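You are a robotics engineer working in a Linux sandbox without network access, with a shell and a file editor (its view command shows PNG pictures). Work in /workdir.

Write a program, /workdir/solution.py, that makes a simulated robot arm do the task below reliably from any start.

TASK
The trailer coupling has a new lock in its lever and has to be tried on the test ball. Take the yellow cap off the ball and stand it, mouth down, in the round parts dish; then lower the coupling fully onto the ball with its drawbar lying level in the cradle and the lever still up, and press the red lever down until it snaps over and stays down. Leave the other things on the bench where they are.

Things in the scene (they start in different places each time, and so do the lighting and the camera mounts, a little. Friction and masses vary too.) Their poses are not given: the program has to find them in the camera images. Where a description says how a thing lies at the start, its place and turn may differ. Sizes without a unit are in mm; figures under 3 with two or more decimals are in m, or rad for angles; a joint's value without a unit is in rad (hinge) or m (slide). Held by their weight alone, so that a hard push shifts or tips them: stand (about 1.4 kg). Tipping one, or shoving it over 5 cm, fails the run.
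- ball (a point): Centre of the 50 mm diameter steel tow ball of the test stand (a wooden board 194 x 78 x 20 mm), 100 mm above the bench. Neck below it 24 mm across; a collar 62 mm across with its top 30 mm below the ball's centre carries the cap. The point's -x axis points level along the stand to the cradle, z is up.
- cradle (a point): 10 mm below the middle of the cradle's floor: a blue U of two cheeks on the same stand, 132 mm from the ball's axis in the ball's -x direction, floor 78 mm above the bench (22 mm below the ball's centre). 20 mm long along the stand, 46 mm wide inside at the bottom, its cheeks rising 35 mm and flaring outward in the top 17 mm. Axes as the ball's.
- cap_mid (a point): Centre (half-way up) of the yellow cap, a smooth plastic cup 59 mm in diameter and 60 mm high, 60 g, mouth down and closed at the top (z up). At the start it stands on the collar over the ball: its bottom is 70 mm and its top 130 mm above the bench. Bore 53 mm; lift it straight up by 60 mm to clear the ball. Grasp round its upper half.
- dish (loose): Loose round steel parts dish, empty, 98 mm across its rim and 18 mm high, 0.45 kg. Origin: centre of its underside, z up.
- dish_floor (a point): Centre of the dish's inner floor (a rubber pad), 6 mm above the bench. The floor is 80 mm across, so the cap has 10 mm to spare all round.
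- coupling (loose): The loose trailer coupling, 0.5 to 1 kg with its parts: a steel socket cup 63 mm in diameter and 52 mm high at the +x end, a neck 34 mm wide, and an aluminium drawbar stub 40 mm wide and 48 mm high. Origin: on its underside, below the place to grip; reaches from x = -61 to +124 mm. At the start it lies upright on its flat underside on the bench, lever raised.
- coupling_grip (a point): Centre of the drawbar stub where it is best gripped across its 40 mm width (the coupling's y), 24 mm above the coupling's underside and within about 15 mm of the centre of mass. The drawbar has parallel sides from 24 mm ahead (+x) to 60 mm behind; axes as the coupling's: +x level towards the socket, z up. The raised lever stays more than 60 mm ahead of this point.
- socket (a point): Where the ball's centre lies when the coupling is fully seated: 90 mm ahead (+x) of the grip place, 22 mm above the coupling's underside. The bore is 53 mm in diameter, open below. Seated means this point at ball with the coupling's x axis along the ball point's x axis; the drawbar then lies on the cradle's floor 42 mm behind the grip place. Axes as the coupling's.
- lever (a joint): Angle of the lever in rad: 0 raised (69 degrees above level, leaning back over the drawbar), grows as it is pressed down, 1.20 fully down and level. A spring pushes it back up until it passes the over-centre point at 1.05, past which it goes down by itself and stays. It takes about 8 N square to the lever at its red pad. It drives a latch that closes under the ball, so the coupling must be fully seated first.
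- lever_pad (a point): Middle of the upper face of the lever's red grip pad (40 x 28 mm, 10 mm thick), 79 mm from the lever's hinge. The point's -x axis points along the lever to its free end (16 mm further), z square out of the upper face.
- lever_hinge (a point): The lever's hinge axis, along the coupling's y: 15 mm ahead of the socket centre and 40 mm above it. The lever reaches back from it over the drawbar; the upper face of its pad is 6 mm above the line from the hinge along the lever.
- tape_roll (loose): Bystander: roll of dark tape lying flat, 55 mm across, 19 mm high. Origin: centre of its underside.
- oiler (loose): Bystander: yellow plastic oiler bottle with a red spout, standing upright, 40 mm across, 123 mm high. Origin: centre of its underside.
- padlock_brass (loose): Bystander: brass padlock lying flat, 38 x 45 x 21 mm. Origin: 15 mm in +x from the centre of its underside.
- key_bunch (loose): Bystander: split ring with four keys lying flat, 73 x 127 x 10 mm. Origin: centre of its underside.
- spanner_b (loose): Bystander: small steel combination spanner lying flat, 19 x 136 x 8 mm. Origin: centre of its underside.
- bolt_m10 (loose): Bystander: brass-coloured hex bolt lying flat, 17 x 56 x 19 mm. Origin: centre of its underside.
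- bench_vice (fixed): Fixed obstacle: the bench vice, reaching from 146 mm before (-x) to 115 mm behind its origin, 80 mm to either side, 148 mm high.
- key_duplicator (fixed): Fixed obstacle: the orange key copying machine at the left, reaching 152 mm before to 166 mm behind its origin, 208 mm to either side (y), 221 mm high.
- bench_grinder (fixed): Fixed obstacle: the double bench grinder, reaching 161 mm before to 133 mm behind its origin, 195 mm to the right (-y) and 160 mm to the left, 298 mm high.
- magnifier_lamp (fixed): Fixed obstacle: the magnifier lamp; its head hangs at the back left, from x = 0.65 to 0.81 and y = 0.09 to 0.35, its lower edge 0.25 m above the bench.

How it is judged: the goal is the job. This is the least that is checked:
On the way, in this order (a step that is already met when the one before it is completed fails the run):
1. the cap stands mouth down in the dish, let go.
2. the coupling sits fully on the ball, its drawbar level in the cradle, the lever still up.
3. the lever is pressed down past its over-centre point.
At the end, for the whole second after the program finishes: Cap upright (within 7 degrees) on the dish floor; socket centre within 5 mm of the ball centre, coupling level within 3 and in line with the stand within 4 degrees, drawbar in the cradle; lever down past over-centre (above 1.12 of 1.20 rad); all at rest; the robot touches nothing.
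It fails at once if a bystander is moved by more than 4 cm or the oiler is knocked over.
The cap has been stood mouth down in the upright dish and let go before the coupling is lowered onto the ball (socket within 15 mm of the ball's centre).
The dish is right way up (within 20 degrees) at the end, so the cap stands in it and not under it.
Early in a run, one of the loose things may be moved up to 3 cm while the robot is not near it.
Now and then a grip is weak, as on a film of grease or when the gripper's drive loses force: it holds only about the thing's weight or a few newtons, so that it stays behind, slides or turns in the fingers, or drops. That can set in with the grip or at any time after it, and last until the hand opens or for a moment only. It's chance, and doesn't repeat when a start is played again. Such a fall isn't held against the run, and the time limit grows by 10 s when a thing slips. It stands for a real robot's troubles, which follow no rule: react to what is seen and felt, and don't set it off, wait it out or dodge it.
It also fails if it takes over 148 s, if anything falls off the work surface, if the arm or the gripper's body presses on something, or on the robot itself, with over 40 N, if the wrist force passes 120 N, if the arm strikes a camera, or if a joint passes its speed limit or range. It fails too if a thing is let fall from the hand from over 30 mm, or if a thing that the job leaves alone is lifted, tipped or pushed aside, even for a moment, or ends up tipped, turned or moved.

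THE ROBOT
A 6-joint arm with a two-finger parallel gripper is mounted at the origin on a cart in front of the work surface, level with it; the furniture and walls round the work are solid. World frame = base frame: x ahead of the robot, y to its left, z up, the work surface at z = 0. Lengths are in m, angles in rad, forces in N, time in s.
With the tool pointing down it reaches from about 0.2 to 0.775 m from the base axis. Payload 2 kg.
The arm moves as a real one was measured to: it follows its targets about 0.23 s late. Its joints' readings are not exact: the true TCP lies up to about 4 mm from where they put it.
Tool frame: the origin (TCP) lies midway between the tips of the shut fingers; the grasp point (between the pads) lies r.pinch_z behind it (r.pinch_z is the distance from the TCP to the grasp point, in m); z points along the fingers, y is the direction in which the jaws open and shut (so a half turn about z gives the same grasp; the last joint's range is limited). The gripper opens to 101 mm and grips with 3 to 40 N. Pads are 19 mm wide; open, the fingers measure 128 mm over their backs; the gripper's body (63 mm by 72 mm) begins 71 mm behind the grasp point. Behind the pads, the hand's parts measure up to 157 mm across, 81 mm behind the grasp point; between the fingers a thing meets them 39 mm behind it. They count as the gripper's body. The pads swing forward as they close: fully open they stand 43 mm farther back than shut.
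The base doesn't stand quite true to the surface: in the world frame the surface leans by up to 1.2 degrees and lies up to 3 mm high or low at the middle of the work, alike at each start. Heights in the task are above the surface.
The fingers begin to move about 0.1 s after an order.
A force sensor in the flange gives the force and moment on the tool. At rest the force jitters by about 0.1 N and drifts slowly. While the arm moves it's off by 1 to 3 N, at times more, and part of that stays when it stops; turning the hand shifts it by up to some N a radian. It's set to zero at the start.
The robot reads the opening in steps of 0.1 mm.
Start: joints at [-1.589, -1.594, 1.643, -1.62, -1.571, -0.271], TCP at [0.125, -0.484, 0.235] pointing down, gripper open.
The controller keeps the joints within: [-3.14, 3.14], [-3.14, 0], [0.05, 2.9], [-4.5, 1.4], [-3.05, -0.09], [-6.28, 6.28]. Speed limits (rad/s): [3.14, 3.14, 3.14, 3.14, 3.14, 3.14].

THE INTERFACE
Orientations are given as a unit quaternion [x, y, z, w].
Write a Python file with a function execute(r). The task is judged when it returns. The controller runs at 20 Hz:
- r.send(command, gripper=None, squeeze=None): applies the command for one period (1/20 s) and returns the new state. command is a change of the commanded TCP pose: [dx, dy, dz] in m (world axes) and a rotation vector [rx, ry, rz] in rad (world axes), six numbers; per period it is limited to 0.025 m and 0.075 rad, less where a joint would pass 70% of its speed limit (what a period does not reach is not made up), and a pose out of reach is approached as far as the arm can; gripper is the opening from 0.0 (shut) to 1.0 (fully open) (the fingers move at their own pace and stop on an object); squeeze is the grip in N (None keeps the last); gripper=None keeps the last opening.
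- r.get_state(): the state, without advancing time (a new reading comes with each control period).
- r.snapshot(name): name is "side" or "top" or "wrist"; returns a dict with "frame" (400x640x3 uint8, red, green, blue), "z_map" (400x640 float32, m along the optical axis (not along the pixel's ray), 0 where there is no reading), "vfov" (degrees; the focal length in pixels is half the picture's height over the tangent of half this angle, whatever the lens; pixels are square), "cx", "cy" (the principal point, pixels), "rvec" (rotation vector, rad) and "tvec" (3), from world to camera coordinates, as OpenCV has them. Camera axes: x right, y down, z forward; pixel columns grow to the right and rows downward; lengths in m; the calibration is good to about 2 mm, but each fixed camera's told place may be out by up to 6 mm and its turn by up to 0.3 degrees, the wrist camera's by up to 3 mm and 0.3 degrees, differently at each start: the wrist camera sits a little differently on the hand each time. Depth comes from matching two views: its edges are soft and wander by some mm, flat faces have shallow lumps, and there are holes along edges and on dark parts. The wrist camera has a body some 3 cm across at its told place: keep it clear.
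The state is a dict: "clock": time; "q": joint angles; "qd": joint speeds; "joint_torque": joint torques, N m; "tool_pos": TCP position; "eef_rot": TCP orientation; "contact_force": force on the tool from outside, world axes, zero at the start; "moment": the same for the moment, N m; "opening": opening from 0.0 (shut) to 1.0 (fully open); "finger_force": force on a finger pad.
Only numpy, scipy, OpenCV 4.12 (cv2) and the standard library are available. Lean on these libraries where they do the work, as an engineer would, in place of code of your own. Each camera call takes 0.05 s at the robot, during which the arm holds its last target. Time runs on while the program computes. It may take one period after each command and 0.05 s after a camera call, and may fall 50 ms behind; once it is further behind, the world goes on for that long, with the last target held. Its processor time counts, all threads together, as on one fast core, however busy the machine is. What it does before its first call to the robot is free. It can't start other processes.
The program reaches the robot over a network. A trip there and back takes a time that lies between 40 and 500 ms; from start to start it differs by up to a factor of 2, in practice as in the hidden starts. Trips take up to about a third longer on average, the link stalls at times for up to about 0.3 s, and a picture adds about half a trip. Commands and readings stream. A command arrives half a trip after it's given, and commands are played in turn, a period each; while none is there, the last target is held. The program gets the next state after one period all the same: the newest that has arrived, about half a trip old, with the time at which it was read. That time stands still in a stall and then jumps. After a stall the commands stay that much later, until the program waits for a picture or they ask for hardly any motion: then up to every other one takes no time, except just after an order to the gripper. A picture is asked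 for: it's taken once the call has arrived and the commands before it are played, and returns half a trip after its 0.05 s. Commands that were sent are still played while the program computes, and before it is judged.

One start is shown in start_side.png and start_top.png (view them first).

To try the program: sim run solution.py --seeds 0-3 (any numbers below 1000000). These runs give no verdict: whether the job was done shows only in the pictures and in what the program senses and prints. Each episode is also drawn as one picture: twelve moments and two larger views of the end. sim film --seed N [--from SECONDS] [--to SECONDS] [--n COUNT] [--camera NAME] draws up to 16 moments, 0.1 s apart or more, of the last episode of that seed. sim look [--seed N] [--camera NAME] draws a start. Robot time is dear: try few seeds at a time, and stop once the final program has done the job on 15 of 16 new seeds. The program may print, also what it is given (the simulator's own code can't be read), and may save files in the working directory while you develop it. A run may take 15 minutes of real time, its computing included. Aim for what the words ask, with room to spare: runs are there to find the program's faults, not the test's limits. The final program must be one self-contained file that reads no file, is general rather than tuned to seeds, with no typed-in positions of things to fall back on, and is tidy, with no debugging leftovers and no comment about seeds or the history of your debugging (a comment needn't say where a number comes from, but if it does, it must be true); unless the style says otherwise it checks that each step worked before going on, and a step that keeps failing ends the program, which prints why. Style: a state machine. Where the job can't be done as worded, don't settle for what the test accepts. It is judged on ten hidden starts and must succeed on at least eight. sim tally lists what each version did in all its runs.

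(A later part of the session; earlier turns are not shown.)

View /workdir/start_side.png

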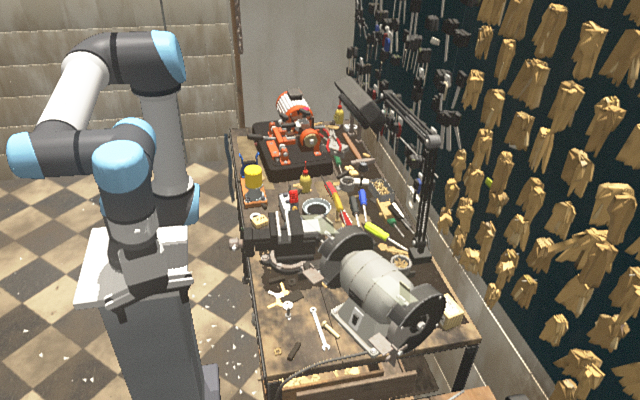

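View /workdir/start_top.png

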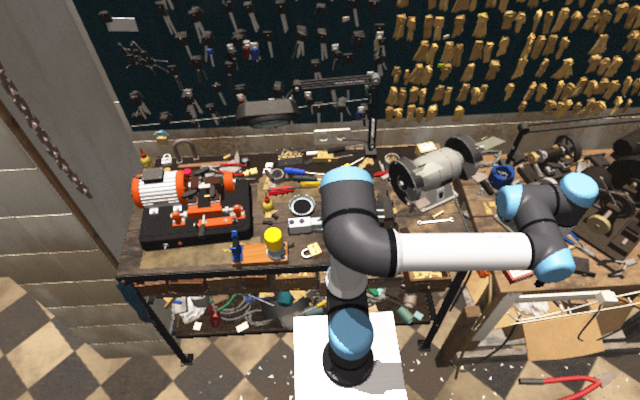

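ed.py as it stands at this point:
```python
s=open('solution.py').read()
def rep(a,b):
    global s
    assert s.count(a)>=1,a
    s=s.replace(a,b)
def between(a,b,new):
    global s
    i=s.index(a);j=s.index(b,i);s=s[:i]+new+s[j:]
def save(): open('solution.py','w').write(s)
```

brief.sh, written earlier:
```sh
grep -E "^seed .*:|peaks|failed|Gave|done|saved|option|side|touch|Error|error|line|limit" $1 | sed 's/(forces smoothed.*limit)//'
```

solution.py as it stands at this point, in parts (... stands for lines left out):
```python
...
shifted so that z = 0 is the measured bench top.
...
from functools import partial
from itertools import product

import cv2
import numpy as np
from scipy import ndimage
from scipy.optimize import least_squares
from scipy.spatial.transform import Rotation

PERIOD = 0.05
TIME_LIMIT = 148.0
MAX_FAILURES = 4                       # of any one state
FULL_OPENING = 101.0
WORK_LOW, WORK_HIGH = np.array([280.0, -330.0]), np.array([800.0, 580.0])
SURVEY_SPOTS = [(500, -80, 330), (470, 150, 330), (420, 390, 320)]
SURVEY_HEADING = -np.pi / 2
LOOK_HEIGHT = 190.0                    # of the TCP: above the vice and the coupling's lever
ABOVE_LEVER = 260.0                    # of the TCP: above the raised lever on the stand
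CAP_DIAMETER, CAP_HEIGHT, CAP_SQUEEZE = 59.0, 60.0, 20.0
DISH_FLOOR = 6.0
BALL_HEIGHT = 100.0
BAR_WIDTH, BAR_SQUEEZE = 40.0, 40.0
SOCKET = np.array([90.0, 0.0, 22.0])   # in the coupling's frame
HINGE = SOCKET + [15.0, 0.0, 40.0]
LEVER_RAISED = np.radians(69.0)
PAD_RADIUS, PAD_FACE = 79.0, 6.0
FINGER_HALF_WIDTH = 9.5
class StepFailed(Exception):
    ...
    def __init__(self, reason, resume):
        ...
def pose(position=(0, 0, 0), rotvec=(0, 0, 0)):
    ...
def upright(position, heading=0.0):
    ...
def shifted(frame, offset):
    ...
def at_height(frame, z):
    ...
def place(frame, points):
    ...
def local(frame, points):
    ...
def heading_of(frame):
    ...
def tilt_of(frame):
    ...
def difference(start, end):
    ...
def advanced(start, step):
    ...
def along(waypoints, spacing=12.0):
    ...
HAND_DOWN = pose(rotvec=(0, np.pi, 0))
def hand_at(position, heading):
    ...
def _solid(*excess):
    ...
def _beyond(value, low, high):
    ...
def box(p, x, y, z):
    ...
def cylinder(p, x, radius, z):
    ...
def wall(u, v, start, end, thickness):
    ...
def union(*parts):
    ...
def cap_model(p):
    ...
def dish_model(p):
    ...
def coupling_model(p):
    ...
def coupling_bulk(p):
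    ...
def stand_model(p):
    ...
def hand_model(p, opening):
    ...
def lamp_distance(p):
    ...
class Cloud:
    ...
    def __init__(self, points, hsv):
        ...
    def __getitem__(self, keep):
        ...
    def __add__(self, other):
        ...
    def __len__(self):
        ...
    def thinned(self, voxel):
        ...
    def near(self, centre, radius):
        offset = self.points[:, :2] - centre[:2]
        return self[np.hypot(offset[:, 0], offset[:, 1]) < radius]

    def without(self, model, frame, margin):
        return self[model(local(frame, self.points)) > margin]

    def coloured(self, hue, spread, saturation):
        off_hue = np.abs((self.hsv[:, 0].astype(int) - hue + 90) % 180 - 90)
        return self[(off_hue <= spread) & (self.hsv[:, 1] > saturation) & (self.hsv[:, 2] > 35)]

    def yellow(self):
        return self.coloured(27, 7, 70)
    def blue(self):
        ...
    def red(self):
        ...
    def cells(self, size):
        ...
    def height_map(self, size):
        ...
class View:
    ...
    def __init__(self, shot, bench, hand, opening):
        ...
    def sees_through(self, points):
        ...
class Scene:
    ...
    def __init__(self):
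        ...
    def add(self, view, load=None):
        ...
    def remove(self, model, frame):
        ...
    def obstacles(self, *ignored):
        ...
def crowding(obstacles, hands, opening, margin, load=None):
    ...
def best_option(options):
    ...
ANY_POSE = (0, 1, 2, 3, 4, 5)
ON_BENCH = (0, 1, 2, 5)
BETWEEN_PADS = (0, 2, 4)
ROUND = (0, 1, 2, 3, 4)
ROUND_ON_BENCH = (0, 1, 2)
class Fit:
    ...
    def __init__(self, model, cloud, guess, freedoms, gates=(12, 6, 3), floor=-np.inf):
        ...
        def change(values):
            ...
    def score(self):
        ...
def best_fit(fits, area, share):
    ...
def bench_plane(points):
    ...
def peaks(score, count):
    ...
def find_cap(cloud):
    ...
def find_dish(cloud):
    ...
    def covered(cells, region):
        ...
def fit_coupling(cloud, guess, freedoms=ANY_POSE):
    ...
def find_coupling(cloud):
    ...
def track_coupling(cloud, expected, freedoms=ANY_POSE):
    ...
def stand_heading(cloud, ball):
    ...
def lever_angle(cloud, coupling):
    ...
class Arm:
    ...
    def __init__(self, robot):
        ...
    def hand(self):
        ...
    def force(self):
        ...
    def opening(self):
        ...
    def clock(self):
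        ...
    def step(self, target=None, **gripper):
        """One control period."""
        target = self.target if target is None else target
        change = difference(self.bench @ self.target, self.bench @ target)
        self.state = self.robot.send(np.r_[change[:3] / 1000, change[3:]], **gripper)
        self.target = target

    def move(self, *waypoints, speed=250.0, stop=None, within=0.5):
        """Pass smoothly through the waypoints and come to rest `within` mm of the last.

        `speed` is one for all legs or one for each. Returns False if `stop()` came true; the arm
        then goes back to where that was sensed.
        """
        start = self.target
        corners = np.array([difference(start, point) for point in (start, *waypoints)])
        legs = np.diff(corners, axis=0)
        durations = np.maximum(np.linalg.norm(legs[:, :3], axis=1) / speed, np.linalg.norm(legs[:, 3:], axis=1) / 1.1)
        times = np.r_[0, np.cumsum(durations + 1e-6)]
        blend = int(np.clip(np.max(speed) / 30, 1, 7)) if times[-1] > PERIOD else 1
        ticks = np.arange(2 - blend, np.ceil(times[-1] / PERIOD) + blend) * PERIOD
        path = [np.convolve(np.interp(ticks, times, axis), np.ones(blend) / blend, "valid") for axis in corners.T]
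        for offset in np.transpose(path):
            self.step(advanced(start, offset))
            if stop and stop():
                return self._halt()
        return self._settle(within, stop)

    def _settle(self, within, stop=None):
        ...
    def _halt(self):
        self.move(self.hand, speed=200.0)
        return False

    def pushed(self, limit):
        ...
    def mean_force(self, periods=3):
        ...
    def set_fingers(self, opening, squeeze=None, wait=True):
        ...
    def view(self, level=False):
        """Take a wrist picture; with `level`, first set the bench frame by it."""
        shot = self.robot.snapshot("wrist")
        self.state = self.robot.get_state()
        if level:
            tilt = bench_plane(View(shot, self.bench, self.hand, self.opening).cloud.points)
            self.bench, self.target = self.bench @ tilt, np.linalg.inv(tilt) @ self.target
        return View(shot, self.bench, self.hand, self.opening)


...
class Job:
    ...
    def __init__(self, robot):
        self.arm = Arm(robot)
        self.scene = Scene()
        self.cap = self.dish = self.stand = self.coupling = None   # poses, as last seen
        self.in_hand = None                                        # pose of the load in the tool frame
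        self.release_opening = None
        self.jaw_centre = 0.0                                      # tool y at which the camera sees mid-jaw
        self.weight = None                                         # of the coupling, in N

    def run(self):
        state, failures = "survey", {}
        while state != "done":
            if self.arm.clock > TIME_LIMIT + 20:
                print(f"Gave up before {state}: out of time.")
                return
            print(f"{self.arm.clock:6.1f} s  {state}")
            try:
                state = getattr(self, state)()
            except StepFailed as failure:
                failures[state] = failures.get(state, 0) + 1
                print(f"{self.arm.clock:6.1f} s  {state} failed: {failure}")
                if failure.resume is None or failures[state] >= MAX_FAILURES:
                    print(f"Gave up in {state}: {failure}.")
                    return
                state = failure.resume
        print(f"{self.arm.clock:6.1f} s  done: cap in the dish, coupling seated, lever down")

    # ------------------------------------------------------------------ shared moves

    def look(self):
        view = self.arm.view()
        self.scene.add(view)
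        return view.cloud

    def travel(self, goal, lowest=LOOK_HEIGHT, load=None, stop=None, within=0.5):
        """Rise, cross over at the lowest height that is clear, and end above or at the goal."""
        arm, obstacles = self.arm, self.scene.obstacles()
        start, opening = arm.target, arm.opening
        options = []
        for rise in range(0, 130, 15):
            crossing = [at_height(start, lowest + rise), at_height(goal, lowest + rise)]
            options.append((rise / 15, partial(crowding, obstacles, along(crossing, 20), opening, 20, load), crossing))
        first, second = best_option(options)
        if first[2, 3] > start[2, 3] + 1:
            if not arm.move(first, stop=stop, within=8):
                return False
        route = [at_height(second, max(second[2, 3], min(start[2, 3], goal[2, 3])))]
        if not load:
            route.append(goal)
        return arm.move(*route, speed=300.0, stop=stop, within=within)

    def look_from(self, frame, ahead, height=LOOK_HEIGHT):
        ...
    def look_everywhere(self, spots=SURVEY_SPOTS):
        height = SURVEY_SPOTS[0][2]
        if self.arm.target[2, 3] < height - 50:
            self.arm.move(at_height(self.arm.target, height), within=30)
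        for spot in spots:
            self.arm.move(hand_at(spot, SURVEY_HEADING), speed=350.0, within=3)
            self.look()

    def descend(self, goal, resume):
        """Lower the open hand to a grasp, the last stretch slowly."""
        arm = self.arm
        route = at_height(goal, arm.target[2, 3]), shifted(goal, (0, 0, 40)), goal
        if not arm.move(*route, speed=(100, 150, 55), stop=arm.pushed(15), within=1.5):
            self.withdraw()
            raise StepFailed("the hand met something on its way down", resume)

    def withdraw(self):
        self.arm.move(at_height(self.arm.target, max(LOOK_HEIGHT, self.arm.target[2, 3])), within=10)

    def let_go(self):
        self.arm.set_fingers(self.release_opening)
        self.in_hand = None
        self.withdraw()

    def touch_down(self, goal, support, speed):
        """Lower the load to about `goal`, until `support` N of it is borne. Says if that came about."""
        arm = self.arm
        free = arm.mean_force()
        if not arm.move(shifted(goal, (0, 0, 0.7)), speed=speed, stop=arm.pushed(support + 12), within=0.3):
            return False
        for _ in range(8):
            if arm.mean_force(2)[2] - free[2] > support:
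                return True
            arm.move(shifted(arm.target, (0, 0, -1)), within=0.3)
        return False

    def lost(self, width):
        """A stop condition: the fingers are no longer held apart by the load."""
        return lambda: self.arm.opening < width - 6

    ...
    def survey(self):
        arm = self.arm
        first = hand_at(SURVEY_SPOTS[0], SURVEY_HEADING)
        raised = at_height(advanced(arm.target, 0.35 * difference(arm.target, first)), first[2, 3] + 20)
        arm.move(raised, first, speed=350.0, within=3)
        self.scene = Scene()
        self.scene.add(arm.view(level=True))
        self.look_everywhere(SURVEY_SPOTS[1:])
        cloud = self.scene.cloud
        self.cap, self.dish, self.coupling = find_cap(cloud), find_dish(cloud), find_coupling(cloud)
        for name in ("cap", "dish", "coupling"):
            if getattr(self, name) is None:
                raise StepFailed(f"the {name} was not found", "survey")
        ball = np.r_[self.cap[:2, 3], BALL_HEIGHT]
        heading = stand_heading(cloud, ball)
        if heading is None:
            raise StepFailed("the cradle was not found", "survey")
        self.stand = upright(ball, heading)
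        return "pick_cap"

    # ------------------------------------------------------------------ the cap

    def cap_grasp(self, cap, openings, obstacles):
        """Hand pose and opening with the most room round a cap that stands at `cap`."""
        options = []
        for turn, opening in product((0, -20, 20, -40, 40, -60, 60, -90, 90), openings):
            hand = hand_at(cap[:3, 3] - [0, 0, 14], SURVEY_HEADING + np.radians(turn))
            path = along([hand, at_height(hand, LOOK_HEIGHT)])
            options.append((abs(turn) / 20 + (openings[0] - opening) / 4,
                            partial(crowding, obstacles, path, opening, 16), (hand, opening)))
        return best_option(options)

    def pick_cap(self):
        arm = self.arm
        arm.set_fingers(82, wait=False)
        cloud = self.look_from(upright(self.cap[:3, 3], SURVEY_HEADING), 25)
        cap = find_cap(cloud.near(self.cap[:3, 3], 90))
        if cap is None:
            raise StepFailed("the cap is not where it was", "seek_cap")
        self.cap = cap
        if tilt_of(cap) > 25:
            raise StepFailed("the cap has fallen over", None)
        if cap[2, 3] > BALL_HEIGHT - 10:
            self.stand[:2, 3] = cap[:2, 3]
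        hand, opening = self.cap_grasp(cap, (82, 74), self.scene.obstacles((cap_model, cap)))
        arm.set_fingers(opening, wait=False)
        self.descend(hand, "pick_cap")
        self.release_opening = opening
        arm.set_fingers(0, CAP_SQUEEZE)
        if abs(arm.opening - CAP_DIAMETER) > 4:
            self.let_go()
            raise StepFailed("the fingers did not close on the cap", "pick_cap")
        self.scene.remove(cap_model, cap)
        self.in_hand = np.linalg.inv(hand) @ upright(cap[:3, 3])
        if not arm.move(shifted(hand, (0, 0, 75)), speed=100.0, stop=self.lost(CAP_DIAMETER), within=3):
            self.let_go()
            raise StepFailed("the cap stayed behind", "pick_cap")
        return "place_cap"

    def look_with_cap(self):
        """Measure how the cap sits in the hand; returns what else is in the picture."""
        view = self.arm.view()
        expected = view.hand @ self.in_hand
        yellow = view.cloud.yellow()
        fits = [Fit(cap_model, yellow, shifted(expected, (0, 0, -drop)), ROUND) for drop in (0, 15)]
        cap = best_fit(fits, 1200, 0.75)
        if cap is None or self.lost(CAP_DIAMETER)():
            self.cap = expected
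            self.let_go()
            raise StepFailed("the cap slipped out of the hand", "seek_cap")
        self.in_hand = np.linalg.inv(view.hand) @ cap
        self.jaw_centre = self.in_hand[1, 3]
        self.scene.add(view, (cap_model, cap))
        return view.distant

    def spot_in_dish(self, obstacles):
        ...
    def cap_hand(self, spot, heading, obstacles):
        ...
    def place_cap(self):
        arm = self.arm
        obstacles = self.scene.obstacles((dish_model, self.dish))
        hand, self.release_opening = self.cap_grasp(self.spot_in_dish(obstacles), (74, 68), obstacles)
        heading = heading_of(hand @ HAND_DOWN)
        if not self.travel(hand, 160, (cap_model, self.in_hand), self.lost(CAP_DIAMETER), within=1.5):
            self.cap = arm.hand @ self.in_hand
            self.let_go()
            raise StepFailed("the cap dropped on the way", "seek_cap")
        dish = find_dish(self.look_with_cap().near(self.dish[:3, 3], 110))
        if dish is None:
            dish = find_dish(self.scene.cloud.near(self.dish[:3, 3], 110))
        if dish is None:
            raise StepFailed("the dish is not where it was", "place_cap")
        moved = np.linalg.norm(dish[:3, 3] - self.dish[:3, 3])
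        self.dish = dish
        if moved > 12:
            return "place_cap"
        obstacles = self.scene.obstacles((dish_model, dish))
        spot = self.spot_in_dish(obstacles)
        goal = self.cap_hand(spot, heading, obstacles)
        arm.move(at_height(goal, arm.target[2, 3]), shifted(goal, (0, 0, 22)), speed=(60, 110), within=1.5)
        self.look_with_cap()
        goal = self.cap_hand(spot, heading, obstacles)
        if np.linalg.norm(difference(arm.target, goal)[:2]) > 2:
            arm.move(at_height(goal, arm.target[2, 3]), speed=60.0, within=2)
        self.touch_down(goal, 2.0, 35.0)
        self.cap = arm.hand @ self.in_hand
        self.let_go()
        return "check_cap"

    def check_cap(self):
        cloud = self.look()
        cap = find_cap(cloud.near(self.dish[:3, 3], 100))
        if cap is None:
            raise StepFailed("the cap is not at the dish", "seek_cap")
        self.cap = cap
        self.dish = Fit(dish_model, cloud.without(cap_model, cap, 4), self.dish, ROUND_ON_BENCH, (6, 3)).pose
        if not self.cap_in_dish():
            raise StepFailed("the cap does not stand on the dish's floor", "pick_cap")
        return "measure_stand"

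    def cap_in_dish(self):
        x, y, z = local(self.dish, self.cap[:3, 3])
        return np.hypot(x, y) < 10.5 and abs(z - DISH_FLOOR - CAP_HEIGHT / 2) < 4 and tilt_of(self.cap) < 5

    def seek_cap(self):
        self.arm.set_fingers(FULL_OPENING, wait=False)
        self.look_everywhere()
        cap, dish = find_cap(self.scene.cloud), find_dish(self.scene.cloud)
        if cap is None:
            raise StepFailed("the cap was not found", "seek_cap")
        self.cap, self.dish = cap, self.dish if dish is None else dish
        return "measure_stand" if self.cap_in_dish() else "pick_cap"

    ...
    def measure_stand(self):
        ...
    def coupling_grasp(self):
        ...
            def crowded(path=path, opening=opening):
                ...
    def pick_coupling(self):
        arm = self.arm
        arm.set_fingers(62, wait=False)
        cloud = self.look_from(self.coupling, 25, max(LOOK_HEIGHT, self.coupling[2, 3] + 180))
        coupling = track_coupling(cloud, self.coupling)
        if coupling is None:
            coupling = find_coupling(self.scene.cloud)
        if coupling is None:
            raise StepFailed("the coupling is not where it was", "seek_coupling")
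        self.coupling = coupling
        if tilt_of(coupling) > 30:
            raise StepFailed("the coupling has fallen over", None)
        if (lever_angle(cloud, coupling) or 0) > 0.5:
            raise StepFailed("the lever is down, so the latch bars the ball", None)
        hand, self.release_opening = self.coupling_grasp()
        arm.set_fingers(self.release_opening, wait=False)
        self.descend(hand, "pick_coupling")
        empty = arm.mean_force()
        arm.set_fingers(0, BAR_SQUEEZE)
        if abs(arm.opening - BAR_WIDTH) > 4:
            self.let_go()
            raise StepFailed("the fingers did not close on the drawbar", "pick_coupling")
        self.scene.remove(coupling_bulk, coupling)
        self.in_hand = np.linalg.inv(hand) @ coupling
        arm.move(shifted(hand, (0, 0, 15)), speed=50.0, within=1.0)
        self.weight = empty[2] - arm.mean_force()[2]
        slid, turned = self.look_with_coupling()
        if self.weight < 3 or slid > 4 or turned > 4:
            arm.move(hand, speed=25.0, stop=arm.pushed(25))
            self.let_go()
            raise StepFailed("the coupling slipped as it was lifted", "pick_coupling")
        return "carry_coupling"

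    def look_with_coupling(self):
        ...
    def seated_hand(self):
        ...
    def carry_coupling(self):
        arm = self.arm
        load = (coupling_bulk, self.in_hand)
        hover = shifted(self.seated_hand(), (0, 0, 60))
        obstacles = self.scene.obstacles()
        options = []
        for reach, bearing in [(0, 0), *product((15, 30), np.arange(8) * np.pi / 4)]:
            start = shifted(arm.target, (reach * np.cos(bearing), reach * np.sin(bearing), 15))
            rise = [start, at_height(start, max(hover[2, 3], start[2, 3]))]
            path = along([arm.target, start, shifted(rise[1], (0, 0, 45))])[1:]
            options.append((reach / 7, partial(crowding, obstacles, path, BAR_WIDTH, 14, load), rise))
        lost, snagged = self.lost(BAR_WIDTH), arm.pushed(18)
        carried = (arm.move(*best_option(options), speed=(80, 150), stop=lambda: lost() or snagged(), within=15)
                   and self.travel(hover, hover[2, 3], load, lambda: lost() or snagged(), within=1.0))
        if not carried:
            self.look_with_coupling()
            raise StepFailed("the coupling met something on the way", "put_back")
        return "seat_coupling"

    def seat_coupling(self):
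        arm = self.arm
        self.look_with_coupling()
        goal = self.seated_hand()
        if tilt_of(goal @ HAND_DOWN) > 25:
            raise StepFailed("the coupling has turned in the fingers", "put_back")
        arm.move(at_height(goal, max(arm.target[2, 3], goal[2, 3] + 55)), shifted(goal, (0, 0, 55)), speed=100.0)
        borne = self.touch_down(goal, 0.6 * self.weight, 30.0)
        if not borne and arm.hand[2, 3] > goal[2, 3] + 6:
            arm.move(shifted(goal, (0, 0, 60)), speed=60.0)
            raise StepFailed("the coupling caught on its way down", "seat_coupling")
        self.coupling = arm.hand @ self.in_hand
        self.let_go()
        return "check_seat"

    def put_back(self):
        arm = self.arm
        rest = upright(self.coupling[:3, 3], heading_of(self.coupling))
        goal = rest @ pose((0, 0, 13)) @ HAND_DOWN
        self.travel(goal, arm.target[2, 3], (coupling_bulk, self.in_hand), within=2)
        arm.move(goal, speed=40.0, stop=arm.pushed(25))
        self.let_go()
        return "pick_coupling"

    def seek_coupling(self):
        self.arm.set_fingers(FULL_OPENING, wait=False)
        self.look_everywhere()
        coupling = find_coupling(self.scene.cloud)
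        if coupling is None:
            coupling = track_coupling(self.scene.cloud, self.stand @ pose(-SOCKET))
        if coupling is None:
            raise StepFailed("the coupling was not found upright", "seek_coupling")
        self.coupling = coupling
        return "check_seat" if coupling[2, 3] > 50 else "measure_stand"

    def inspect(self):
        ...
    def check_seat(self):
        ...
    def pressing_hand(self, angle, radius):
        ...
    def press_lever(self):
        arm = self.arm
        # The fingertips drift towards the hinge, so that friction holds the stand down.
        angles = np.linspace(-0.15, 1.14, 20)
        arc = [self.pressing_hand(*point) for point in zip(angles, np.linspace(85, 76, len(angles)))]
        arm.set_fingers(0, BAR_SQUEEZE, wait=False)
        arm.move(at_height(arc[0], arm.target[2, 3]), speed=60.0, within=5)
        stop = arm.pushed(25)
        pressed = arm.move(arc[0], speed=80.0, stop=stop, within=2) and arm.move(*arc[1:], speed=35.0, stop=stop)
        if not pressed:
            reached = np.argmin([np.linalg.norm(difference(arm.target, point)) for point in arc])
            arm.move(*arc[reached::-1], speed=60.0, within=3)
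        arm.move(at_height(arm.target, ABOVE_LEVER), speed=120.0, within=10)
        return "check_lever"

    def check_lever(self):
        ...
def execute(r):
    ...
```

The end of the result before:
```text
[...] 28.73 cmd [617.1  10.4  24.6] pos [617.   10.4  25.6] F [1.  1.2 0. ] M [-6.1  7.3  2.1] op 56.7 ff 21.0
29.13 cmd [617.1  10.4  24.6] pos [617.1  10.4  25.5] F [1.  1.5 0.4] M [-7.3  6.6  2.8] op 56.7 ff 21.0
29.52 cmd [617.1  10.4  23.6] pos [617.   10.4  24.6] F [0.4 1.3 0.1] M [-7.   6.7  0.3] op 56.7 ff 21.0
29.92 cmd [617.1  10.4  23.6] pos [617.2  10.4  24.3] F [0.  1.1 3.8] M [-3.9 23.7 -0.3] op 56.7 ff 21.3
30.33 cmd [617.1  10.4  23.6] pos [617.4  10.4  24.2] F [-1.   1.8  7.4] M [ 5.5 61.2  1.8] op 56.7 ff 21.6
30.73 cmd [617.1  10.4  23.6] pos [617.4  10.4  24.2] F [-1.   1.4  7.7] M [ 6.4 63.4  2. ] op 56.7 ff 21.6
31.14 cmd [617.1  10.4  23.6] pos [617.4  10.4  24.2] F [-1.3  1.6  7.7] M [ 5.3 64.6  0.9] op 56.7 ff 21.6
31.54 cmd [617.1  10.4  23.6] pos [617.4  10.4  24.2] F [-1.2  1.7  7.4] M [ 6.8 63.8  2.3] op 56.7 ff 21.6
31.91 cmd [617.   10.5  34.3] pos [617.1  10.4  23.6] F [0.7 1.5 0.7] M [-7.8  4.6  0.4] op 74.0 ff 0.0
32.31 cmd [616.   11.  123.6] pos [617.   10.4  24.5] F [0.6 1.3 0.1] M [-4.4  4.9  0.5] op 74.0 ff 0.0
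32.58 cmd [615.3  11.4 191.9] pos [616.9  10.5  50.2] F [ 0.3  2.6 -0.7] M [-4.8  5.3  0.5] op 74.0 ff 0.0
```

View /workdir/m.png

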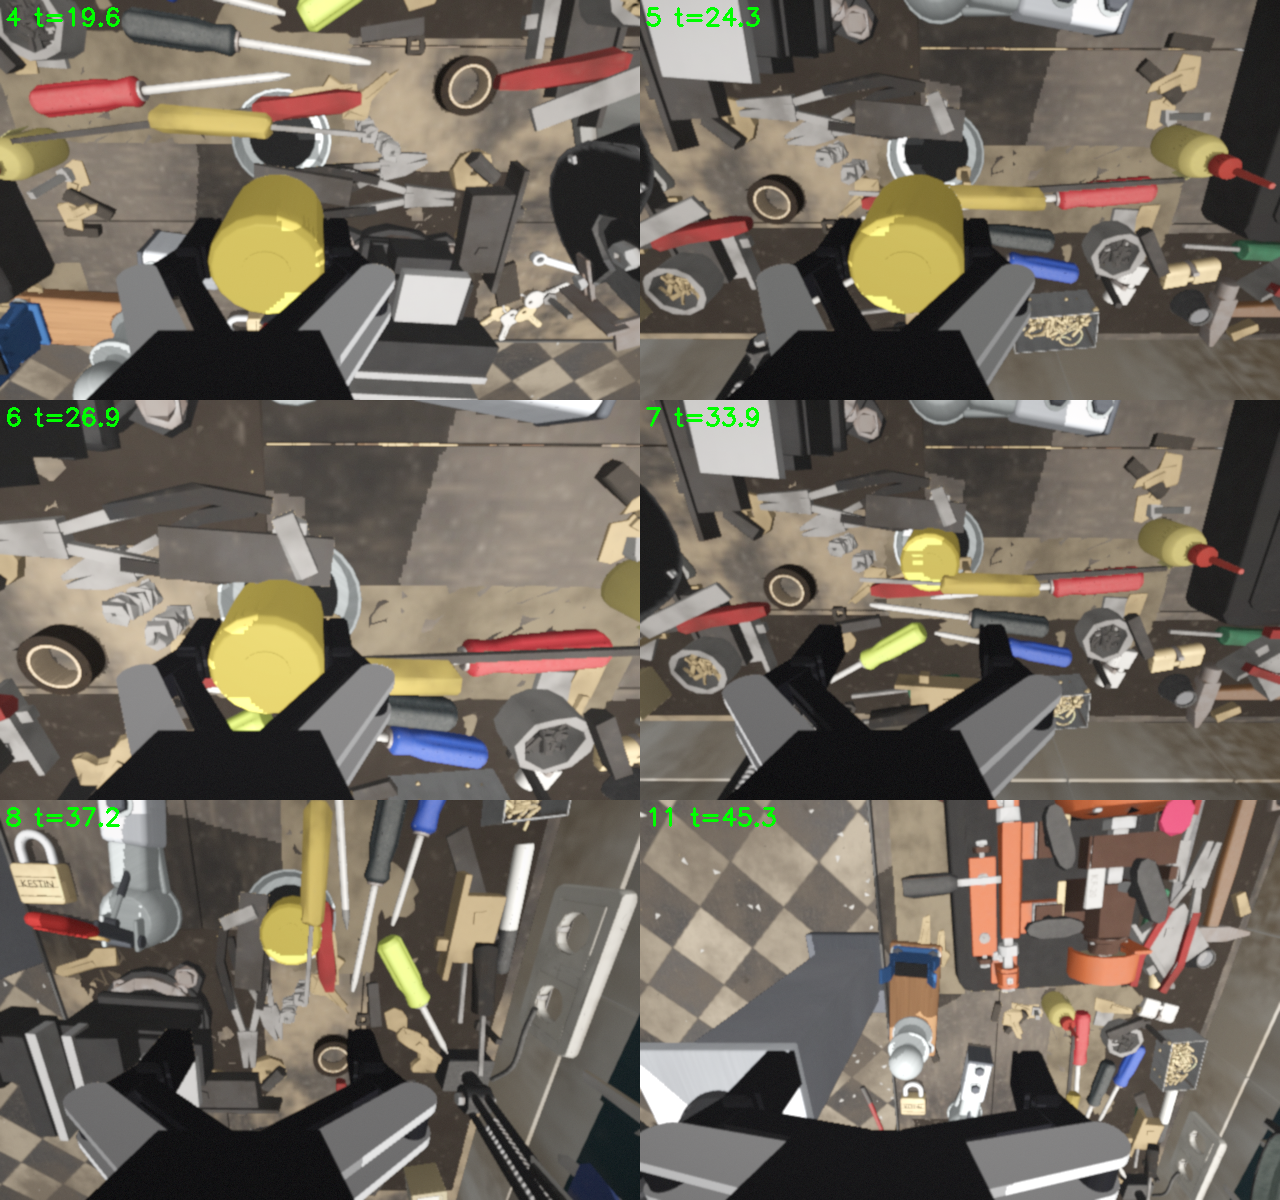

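```bash
cd /workdir; python3 - <<'E'
from ed import *
import re
rep("from scipy.spatial.transform","from scipy.spatial import cKDTree\nfrom scipy.spatial.transform")
rep("TIME_LIMIT = 148.0\n","")
between("            if self.arm.clock > TIME_LIMIT","            print(f\"{self.arm.clock:6.1f} s  {state}\")","")
rep('''    def coloured(self''','''    def apart_from(self, other, gap):
        return self[cKDTree(other.points).query(self.points, distance_upper_bound=gap)[0] > gap]

    def coloured(self''')
rep("        self.in_hand = None                                        #","        self.other_yellow = None                                   # yellow things that are not the cap\n        self.grasp = None                                          # hand pose at the last grasp\n        self.in_hand = None                                        #")
rep("        ball = np.r_[self.cap[:2, 3], BALL_HEIGHT]\n","        self.other_yellow = cloud.yellow().without(cap_model, self.cap, 35)\n        ball = np.r_[self.cap[:2, 3], BALL_HEIGHT]\n")
rep("    def cap_grasp(self, cap","    def cap_in(self, cloud):\n        return find_cap(cloud.yellow().apart_from(self.other_yellow, 5))\n\n    def cap_grasp(self, cap")
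rep("cap = find_cap(cloud.near(","cap = self.cap_in(cloud.near(")
rep("cap, dish = find_cap(self.scene.cloud)","cap, dish = self.cap_in(self.scene.cloud)")
rep("(0, -20, 20, -40, 40, -60, 60, -90, 90)","(0, -20, 20, -40, 40, 60, 75, 90)")
rep("tilt_of(self.cap) < 5","tilt_of(self.cap) < 6")
# settling only where it is needed
rep("stop=None, within=0.5):\n        \"\"\"Pass smoothly through the waypoints and come to rest `within` mm of the last.","stop=None, within=np.inf):\n        \"\"\"Pass smoothly through the waypoints, then wait until the arm is `within` mm of the last.")
rep("self.move(self.hand, speed=200.0)","self.move(self.hand, speed=200.0, within=1.0)")
rep('''        shot = self.robot.snapshot("wrist")''','''        self._settle(2.5)
        shot = self.robot.snapshot("wrist")''')
between("    def travel(","    def descend",'''    def travel(self, goal, lowest=LOOK_HEIGHT, load=None, stop=None):
        """Rise and cross over at the lowest height that is clear.

        An empty hand goes on to the goal; with a load it ends above the goal, having arrived.
        """
        arm, obstacles = self.arm, self.scene.obstacles()
        start, opening = arm.target, arm.opening
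        options = []
        for rise in range(0, 130, 10):
            crossing = [at_height(start, lowest + rise), at_height(goal, lowest + rise)]
            options.append((rise / 15, partial(crowding, obstacles, along(crossing, 20), opening, 16, load), crossing))
        first, second = best_option(options)
        if first[2, 3] > start[2, 3] + 1 and not arm.move(first, stop=stop):
            return False
        if load:
            return arm.move(second, speed=300.0, stop=stop, within=1.5)
        return arm.move(at_height(second, max(second[2, 3], min(start[2, 3], goal[2, 3]))), goal, speed=300.0)

    def look_from(self, frame, ahead, height=LOOK_HEIGHT):
        """Look from over a point `ahead` along the frame's heading, the camera behind it."""
        heading = heading_of(frame)
        spot = place(upright(frame[:3, 3], heading), (ahead, 0, 0))
        self.travel(hand_at((*spot[:2], height), heading), lowest=height)
        return self.look()

    def look_everywhere(self, spots=SURVEY_SPOTS):
        arm, height = self.arm, SURVEY_SPOTS[0][2]
        if arm.target[2, 3] < height - 50:
            # Back off towards the base on the way up, to stay clear of the lamp.
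            back = min(0.0, SURVEY_SPOTS[0][0] - arm.target[0, 3])
            arm.move(at_height(shifted(arm.target, (back, 0, 0)), height))
        for spot in spots:
            arm.move(hand_at(spot, SURVEY_HEADING), speed=350.0)
            self.look()

''')
rep("arm.move(raised, first, speed=350.0, within=3)","arm.move(raised, first, speed=350.0)")
rep("max(LOOK_HEIGHT, self.arm.target[2, 3])), within=10)","max(LOOK_HEIGHT, self.arm.target[2, 3])))")
rep('''    def touch_down(''','''    def return_load(self, rest):
        """Lower the load to where it was taken from, allowing for its slide in the fingers, and let go."""
        pads = (0, 0, -25)
        height = rest[2, 3] + local(self.in_hand, pads)[2]
        goal = shifted(self.grasp, (0, 0, height + 1 - place(self.grasp, pads)[2]))
        self.arm.move(shifted(goal, (0, 0, min(20, self.arm.target[2, 3] - goal[2, 3]))), goal,
                      speed=(90, 25), stop=self.arm.pushed(25), within=1.0)
        self.let_go()

    def touch_down(''')
rep("raise StepFailed(\"the hand met something on its way down\", resume)\n","raise StepFailed(\"the hand met something on its way down\", resume)\n        self.grasp = goal\n")
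rep("self.arm.opening < width - 6","self.arm.opening < width - 8")
rep("abs(arm.opening - CAP_DIAMETER) > 4","abs(arm.opening - CAP_DIAMETER) > 6")
between("        if not arm.move(shifted(hand, (0, 0, 75))","    def look_with_cap",'''        taken = self.in_hand
        if not arm.move(shifted(hand, (0, 0, 75)), speed=100.0, stop=self.lost(CAP_DIAMETER), within=3):
            self.let_go()
            raise StepFailed("the cap stayed behind", "pick_cap")
        self.look_with_cap("pick_cap")
        if self.in_hand[2, 3] - taken[2, 3] > 8:
            self.return_load(cap)
            raise StepFailed("the cap slid in the fingers", "pick_cap")
        return "place_cap"

''')
rep("def look_with_cap(self):","def look_with_cap(self, resume):")
rep('raise StepFailed("the cap slipped out of the hand", "seek_cap")','raise StepFailed("the cap slipped out of the hand", resume)')
rep("self.look_with_cap().near",'self.look_with_cap("check_cap").near')
rep("        self.look_with_cap()\n",'        self.look_with_cap("check_cap")\n')
rep("yellow = view.cloud.yellow()\n","yellow = view.cloud.yellow().apart_from(self.other_yellow, 3)\n")
rep("self.lost(CAP_DIAMETER), within=1.5)","self.lost(CAP_DIAMETER))")
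rep('''            arm.move(hand, speed=25.0, stop=arm.pushed(25))
            self.let_go()
''','''            self.return_load(coupling)
''')
rep("stop=lambda: lost() or snagged(), within=15)","stop=lambda: lost() or snagged())")
rep("lambda: lost() or snagged(), within=1.0))","lambda: lost() or snagged()))")
rep("hover = shifted(self.seated_hand(), (0, 0, 60))","hover = shifted(self.seated_hand(), (0, 0, 64))")
between("    def put_back","    def seek_coupling",'''    def put_back(self):
        self.travel(self.grasp, self.arm.target[2, 3], (coupling_bulk, self.in_hand))
        self.return_load(self.coupling)
        return "pick_coupling"

''')
rep("goal[2, 3] + 55)), shifted(goal, (0, 0, 55)), speed=100.0)","goal[2, 3] + 55)), shifted(goal, (0, 0, 55)), speed=100.0)")
rep("speed=60.0, within=5)","speed=60.0)")
rep("speed=35.0, stop=stop)","speed=35.0, stop=stop, within=3)")
rep("ABOVE_LEVER), speed=120.0, within=10)","ABOVE_LEVER), speed=120.0)")
save()
E
grep -n "within" solution.py; python3 dev.py; sim run devrun.py --seeds 12,15-21 > o.txt; sed -i 's/|option|side|touch/|short [1-9]|touch False/' brief.sh; sh brief.sh o.txt
```

```text
548:    def move(self, *waypoints, speed=250.0, stop=None, within=np.inf):
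549:        """Pass smoothly through the waypoints, then wait until the arm is `within` mm of the last.
566:        return self._settle(within, stop)
568:    def _settle(self, within, stop=None):
572:            if np.linalg.norm(error[:3]) + 100 * np.linalg.norm(error[3:]) < within:
580:        self.move(self.hand, speed=200.0, within=1.0)
671:            return arm.move(second, speed=300.0, stop=stop, within=1.5)
695:        if not arm.move(*route, speed=(100, 150, 55), stop=arm.pushed(15), within=1.5):
714:                      speed=(90, 25), stop=self.arm.pushed(25), within=1.0)
721:        if not arm.move(shifted(goal, (0, 0, 0.7)), speed=speed, stop=arm.pushed(support + 12), within=0.3):
726:            arm.move(shifted(arm.target, (0, 0, -1)), within=0.3)
794:        if not arm.move(shifted(hand, (0, 0, 75)), speed=100.0, stop=self.lost(CAP_DIAMETER), within=3):
864:        arm.move(at_height(goal, arm.target[2, 3]), shifted(goal, (0, 0, 22)), speed=(60, 110), within=1.5)
868:            arm.move(at_height(goal, arm.target[2, 3]), speed=60.0, within=2)
950:        arm.move(shifted(hand, (0, 0, 15)), speed=50.0, within=1.0)
1059:        pressed = arm.move(arc[0], speed=80.0, stop=stop, within=2) and arm.move(*arc[1:], speed=35.0, stop=stop, within=3)
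1062:            arm.move(*arc[reached::-1], speed=60.0, within=3)
seed 12: ran (64.98 s, 2.43 s of it while the program computed)
  peaks : {'wrist_N': 10.91, 'joint_speed': 0.47}
            fit find_cap 1 [375.8 212.4 103.1] hd 0.0 tilt 0.9 area 6597 share 1.00
            dish [597.6   8.5   0. ]
            fit find_cap 1 [377.5 211.1 102.3] hd 0.0 tilt 4.2 area 4500 share 1.00
            option spot_in_dish cost 2.0 short 31.0
            option cap_grasp cost 4.5 short 22.0
            dish [616.9  16.3  -0.8]
            option spot_in_dish cost 2.0 short 21.9
            option cap_grasp cost 4.5 short 17.0
            dish [616.8  16.6  -0.8]
            option spot_in_dish cost 2.0 short 22.4
            option cap_hand cost 0.0 short 1.2
            option cap_hand cost 0.0 short 1.2
            fit find_cap 1 [614.7  10.9  35.2] hd -0.0 tilt 0.2 area 4554 share 0.99
      63.4 s  done: cap in the dish, coupling seated, lever down
    saved 33274
seed 15: ran (65.64 s, 2.21 s of it while the program computed)
  peaks : {'wrist_N': 12.68, 'joint_speed': 0.45}
            fit find_cap 1 [377.5 217.2 102.5] hd -0.0 tilt 0.9 area 7803 share 0.99
            dish [583.  112.4   1. ]
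            fit find_cap 1 [378.9 216.2 102.3] hd 0.0 tilt 0.3 area 5337 share 1.00
            dish [586.2 110.4   0.4]
            fit find_cap 1 [587.9 110.1  36.4] hd -0.0 tilt 0.3 area 5562 share 1.00
            option coupling_grasp cost 0.0 short 1.0
      64.0 s  done: cap in the dish, coupling seated, lever down
    saved 33606
seed 16: ran (67.47 s, 2.09 s of it while the program computed)
  peaks : {'wrist_N': 11.98, 'joint_speed': 0.41}
            fit find_cap 1 [382.3 204.6 103.1] hd 0.0 tilt 0.1 area 6408 share 0.99
            dish [594.8 167.    0.3]
            fit find_cap 1 [383.3 202.9 101.4] hd 0.0 tilt 0.3 area 4977 share 1.00
            option spot_in_dish cost 2.0 short 2.1
            option cap_grasp cost 5.2 short 6.2
            dish [596.7 168.1  -0.7]
            option spot_in_dish cost 2.0 short 4.0
            fit find_cap 1 [592.2 169.3  35.2] hd -0.0 tilt 0.4 area 5112 share 0.99
      65.8 s  done: cap in the dish, coupling seated, lever down
    saved 36868
seed 17: ran (66.04 s, 2.19 s of it while the program computed)
  peaks : {'wrist_N': 10.77, 'joint_speed': 0.35}
            fit find_cap 9 [482.5 111.  100.3] hd -0.0 tilt 0.7 area 6741 share 0.99
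            dish [601.9 136.3   0.2]
            fit find_cap 1 [482.5 110.2 100.3] hd 0.0 tilt 0.9 area 4095 share 0.98
            option spot_in_dish cost 2.0 short 4.5
            dish [599.6 134.   -1. ]
            option spot_in_dish cost 2.0 short 2.0
            fit find_cap 1 [594.8 134.9  34.9] hd 0.0 tilt 0.7 area 4644 share 0.99
      64.4 s  done: cap in the dish, coupling seated, lever down
    saved 32987
seed 18: ran (68.49 s, 2.25 s of it while the program computed)
  peaks : {'wrist_N': 17.9, 'joint_speed': 0.25}
            fit find_cap 1 [385.2 221.3 100.2] hd -0.0 tilt 0.3 area 6012 share 0.96
            dish [ 677.2 -134.8   -0.3]
            fit find_cap 1 [388.3 219.9 102.2] hd -0.0 tilt 3.9 area 4860 share 0.99
            option spot_in_dish cost 2.0 short 7.5
            dish [ 678.6 -134.    -1.7]
            option spot_in_dish cost 2.0 short 6.7
            touch False dz 2.3 [-3.1  1.2 15.9] support 2.0
            fit find_cap 1 [ 680.1 -128.6   34.3] hd -0.0 tilt 0.2 area 4563 share 0.99
      66.8 s  done: cap in the dish, coupling seated, lever down
    saved 37295
seed 19: ran (62.89 s, 1.95 s of it while the program computed)
  peaks : {'wrist_N': 11.65, 'joint_speed': 0.23}
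            fit find_cap 1 [575.7  -6.7 100.7] hd 0.0 tilt 0.5 area 6993 share 1.00
            dish [ 682.  -138.8   -0.8]
            fit find_cap 1 [578.8  -5.5  99.1] hd -0.0 tilt 3.2 area 4932 share 0.99
            option spot_in_dish cost 2.0 short 12.8
            dish [ 683.6 -139.2   -2. ]
            option spot_in_dish cost 2.0 short 12.6
            fit find_cap 1 [ 687.1 -133.9   33.8] hd 0.0 tilt 1.2 area 5193 share 0.99
      61.2 s  done: cap in the dish, coupling seated, lever down
    saved 34912
seed 20: ran (65.61 s, 2.4 s of it while the program computed)
  peaks : {'wrist_N': 11.97, 'joint_speed': 0.44}
            fit find_cap 2 [383.4 205.6 102.8] hd 0.0 tilt 1.4 area 7182 share 0.99
            dish [558.3 102.8   0.9]
            fit find_cap 1 [383.2 205.9 102.1] hd -0.1 tilt 3.5 area 4779 share 0.99
            dish [558.8 102.8  -0.1]
            fit find_cap 1 [559.6 101.8  35.9] hd 0.0 tilt 0.2 area 5877 share 1.00
            option coupling_grasp cost 1.4 short 10.2
            option carry_coupling cost 0.0 short 2.0
      64.0 s  done: cap in the dish, coupling seated, lever down
    saved 34550
seed 21: ran (74.88 s, 2.77 s of it while the program computed)
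  peaks : {'wrist_N': 11.72, 'joint_speed': 0.27}
            fit find_cap 1 [384.1 225.6 100.3] hd 0.0 tilt 0.6 area 6210 share 0.95
            dish [ 670.8 -113.8   -0.5]
            fit find_cap 1 [386.2 224.  102. ] hd -0.0 tilt 2.8 area 4995 share 1.00
            option spot_in_dish cost 2.0 short 6.0
            dish [ 671.7 -113.7   -2. ]
            option spot_in_dish cost 2.0 short 3.5
            fit find_cap 1 [ 669.5 -119.2   33.7] hd 0.0 tilt 0.4 area 5094 share 0.99
            option coupling_grasp cost 3.0 short 2.8
      44.9 s  pick_coupling failed: the coupling slipped as it was lifted
            option coupling_grasp cost 1.4 short 3.3
            option carry_coupling cost 0.0 short 6.9
      73.3 s  done: cap in the dish, coupling seated, lever down
    saved 34370
seed 12 drawn, picture: /workdir/pics/film_34_12.png
seed 15 drawn, picture: /workdir/pics/film_34_15.png
seed 16 drawn, picture: /workdir/pics/film_34_16.png
seed 17 drawn, picture: /workdir/pics/film_34_17.png
seed 18 drawn, picture: /workdir/pics/film_34_18.png
seed 19 drawn, picture: /workdir/pics/film_34_19.png
seed 20 drawn, picture: /workdir/pics/film_34_20.png
seed 21 drawn, picture: /workdir/pics/film_34_21.png
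```

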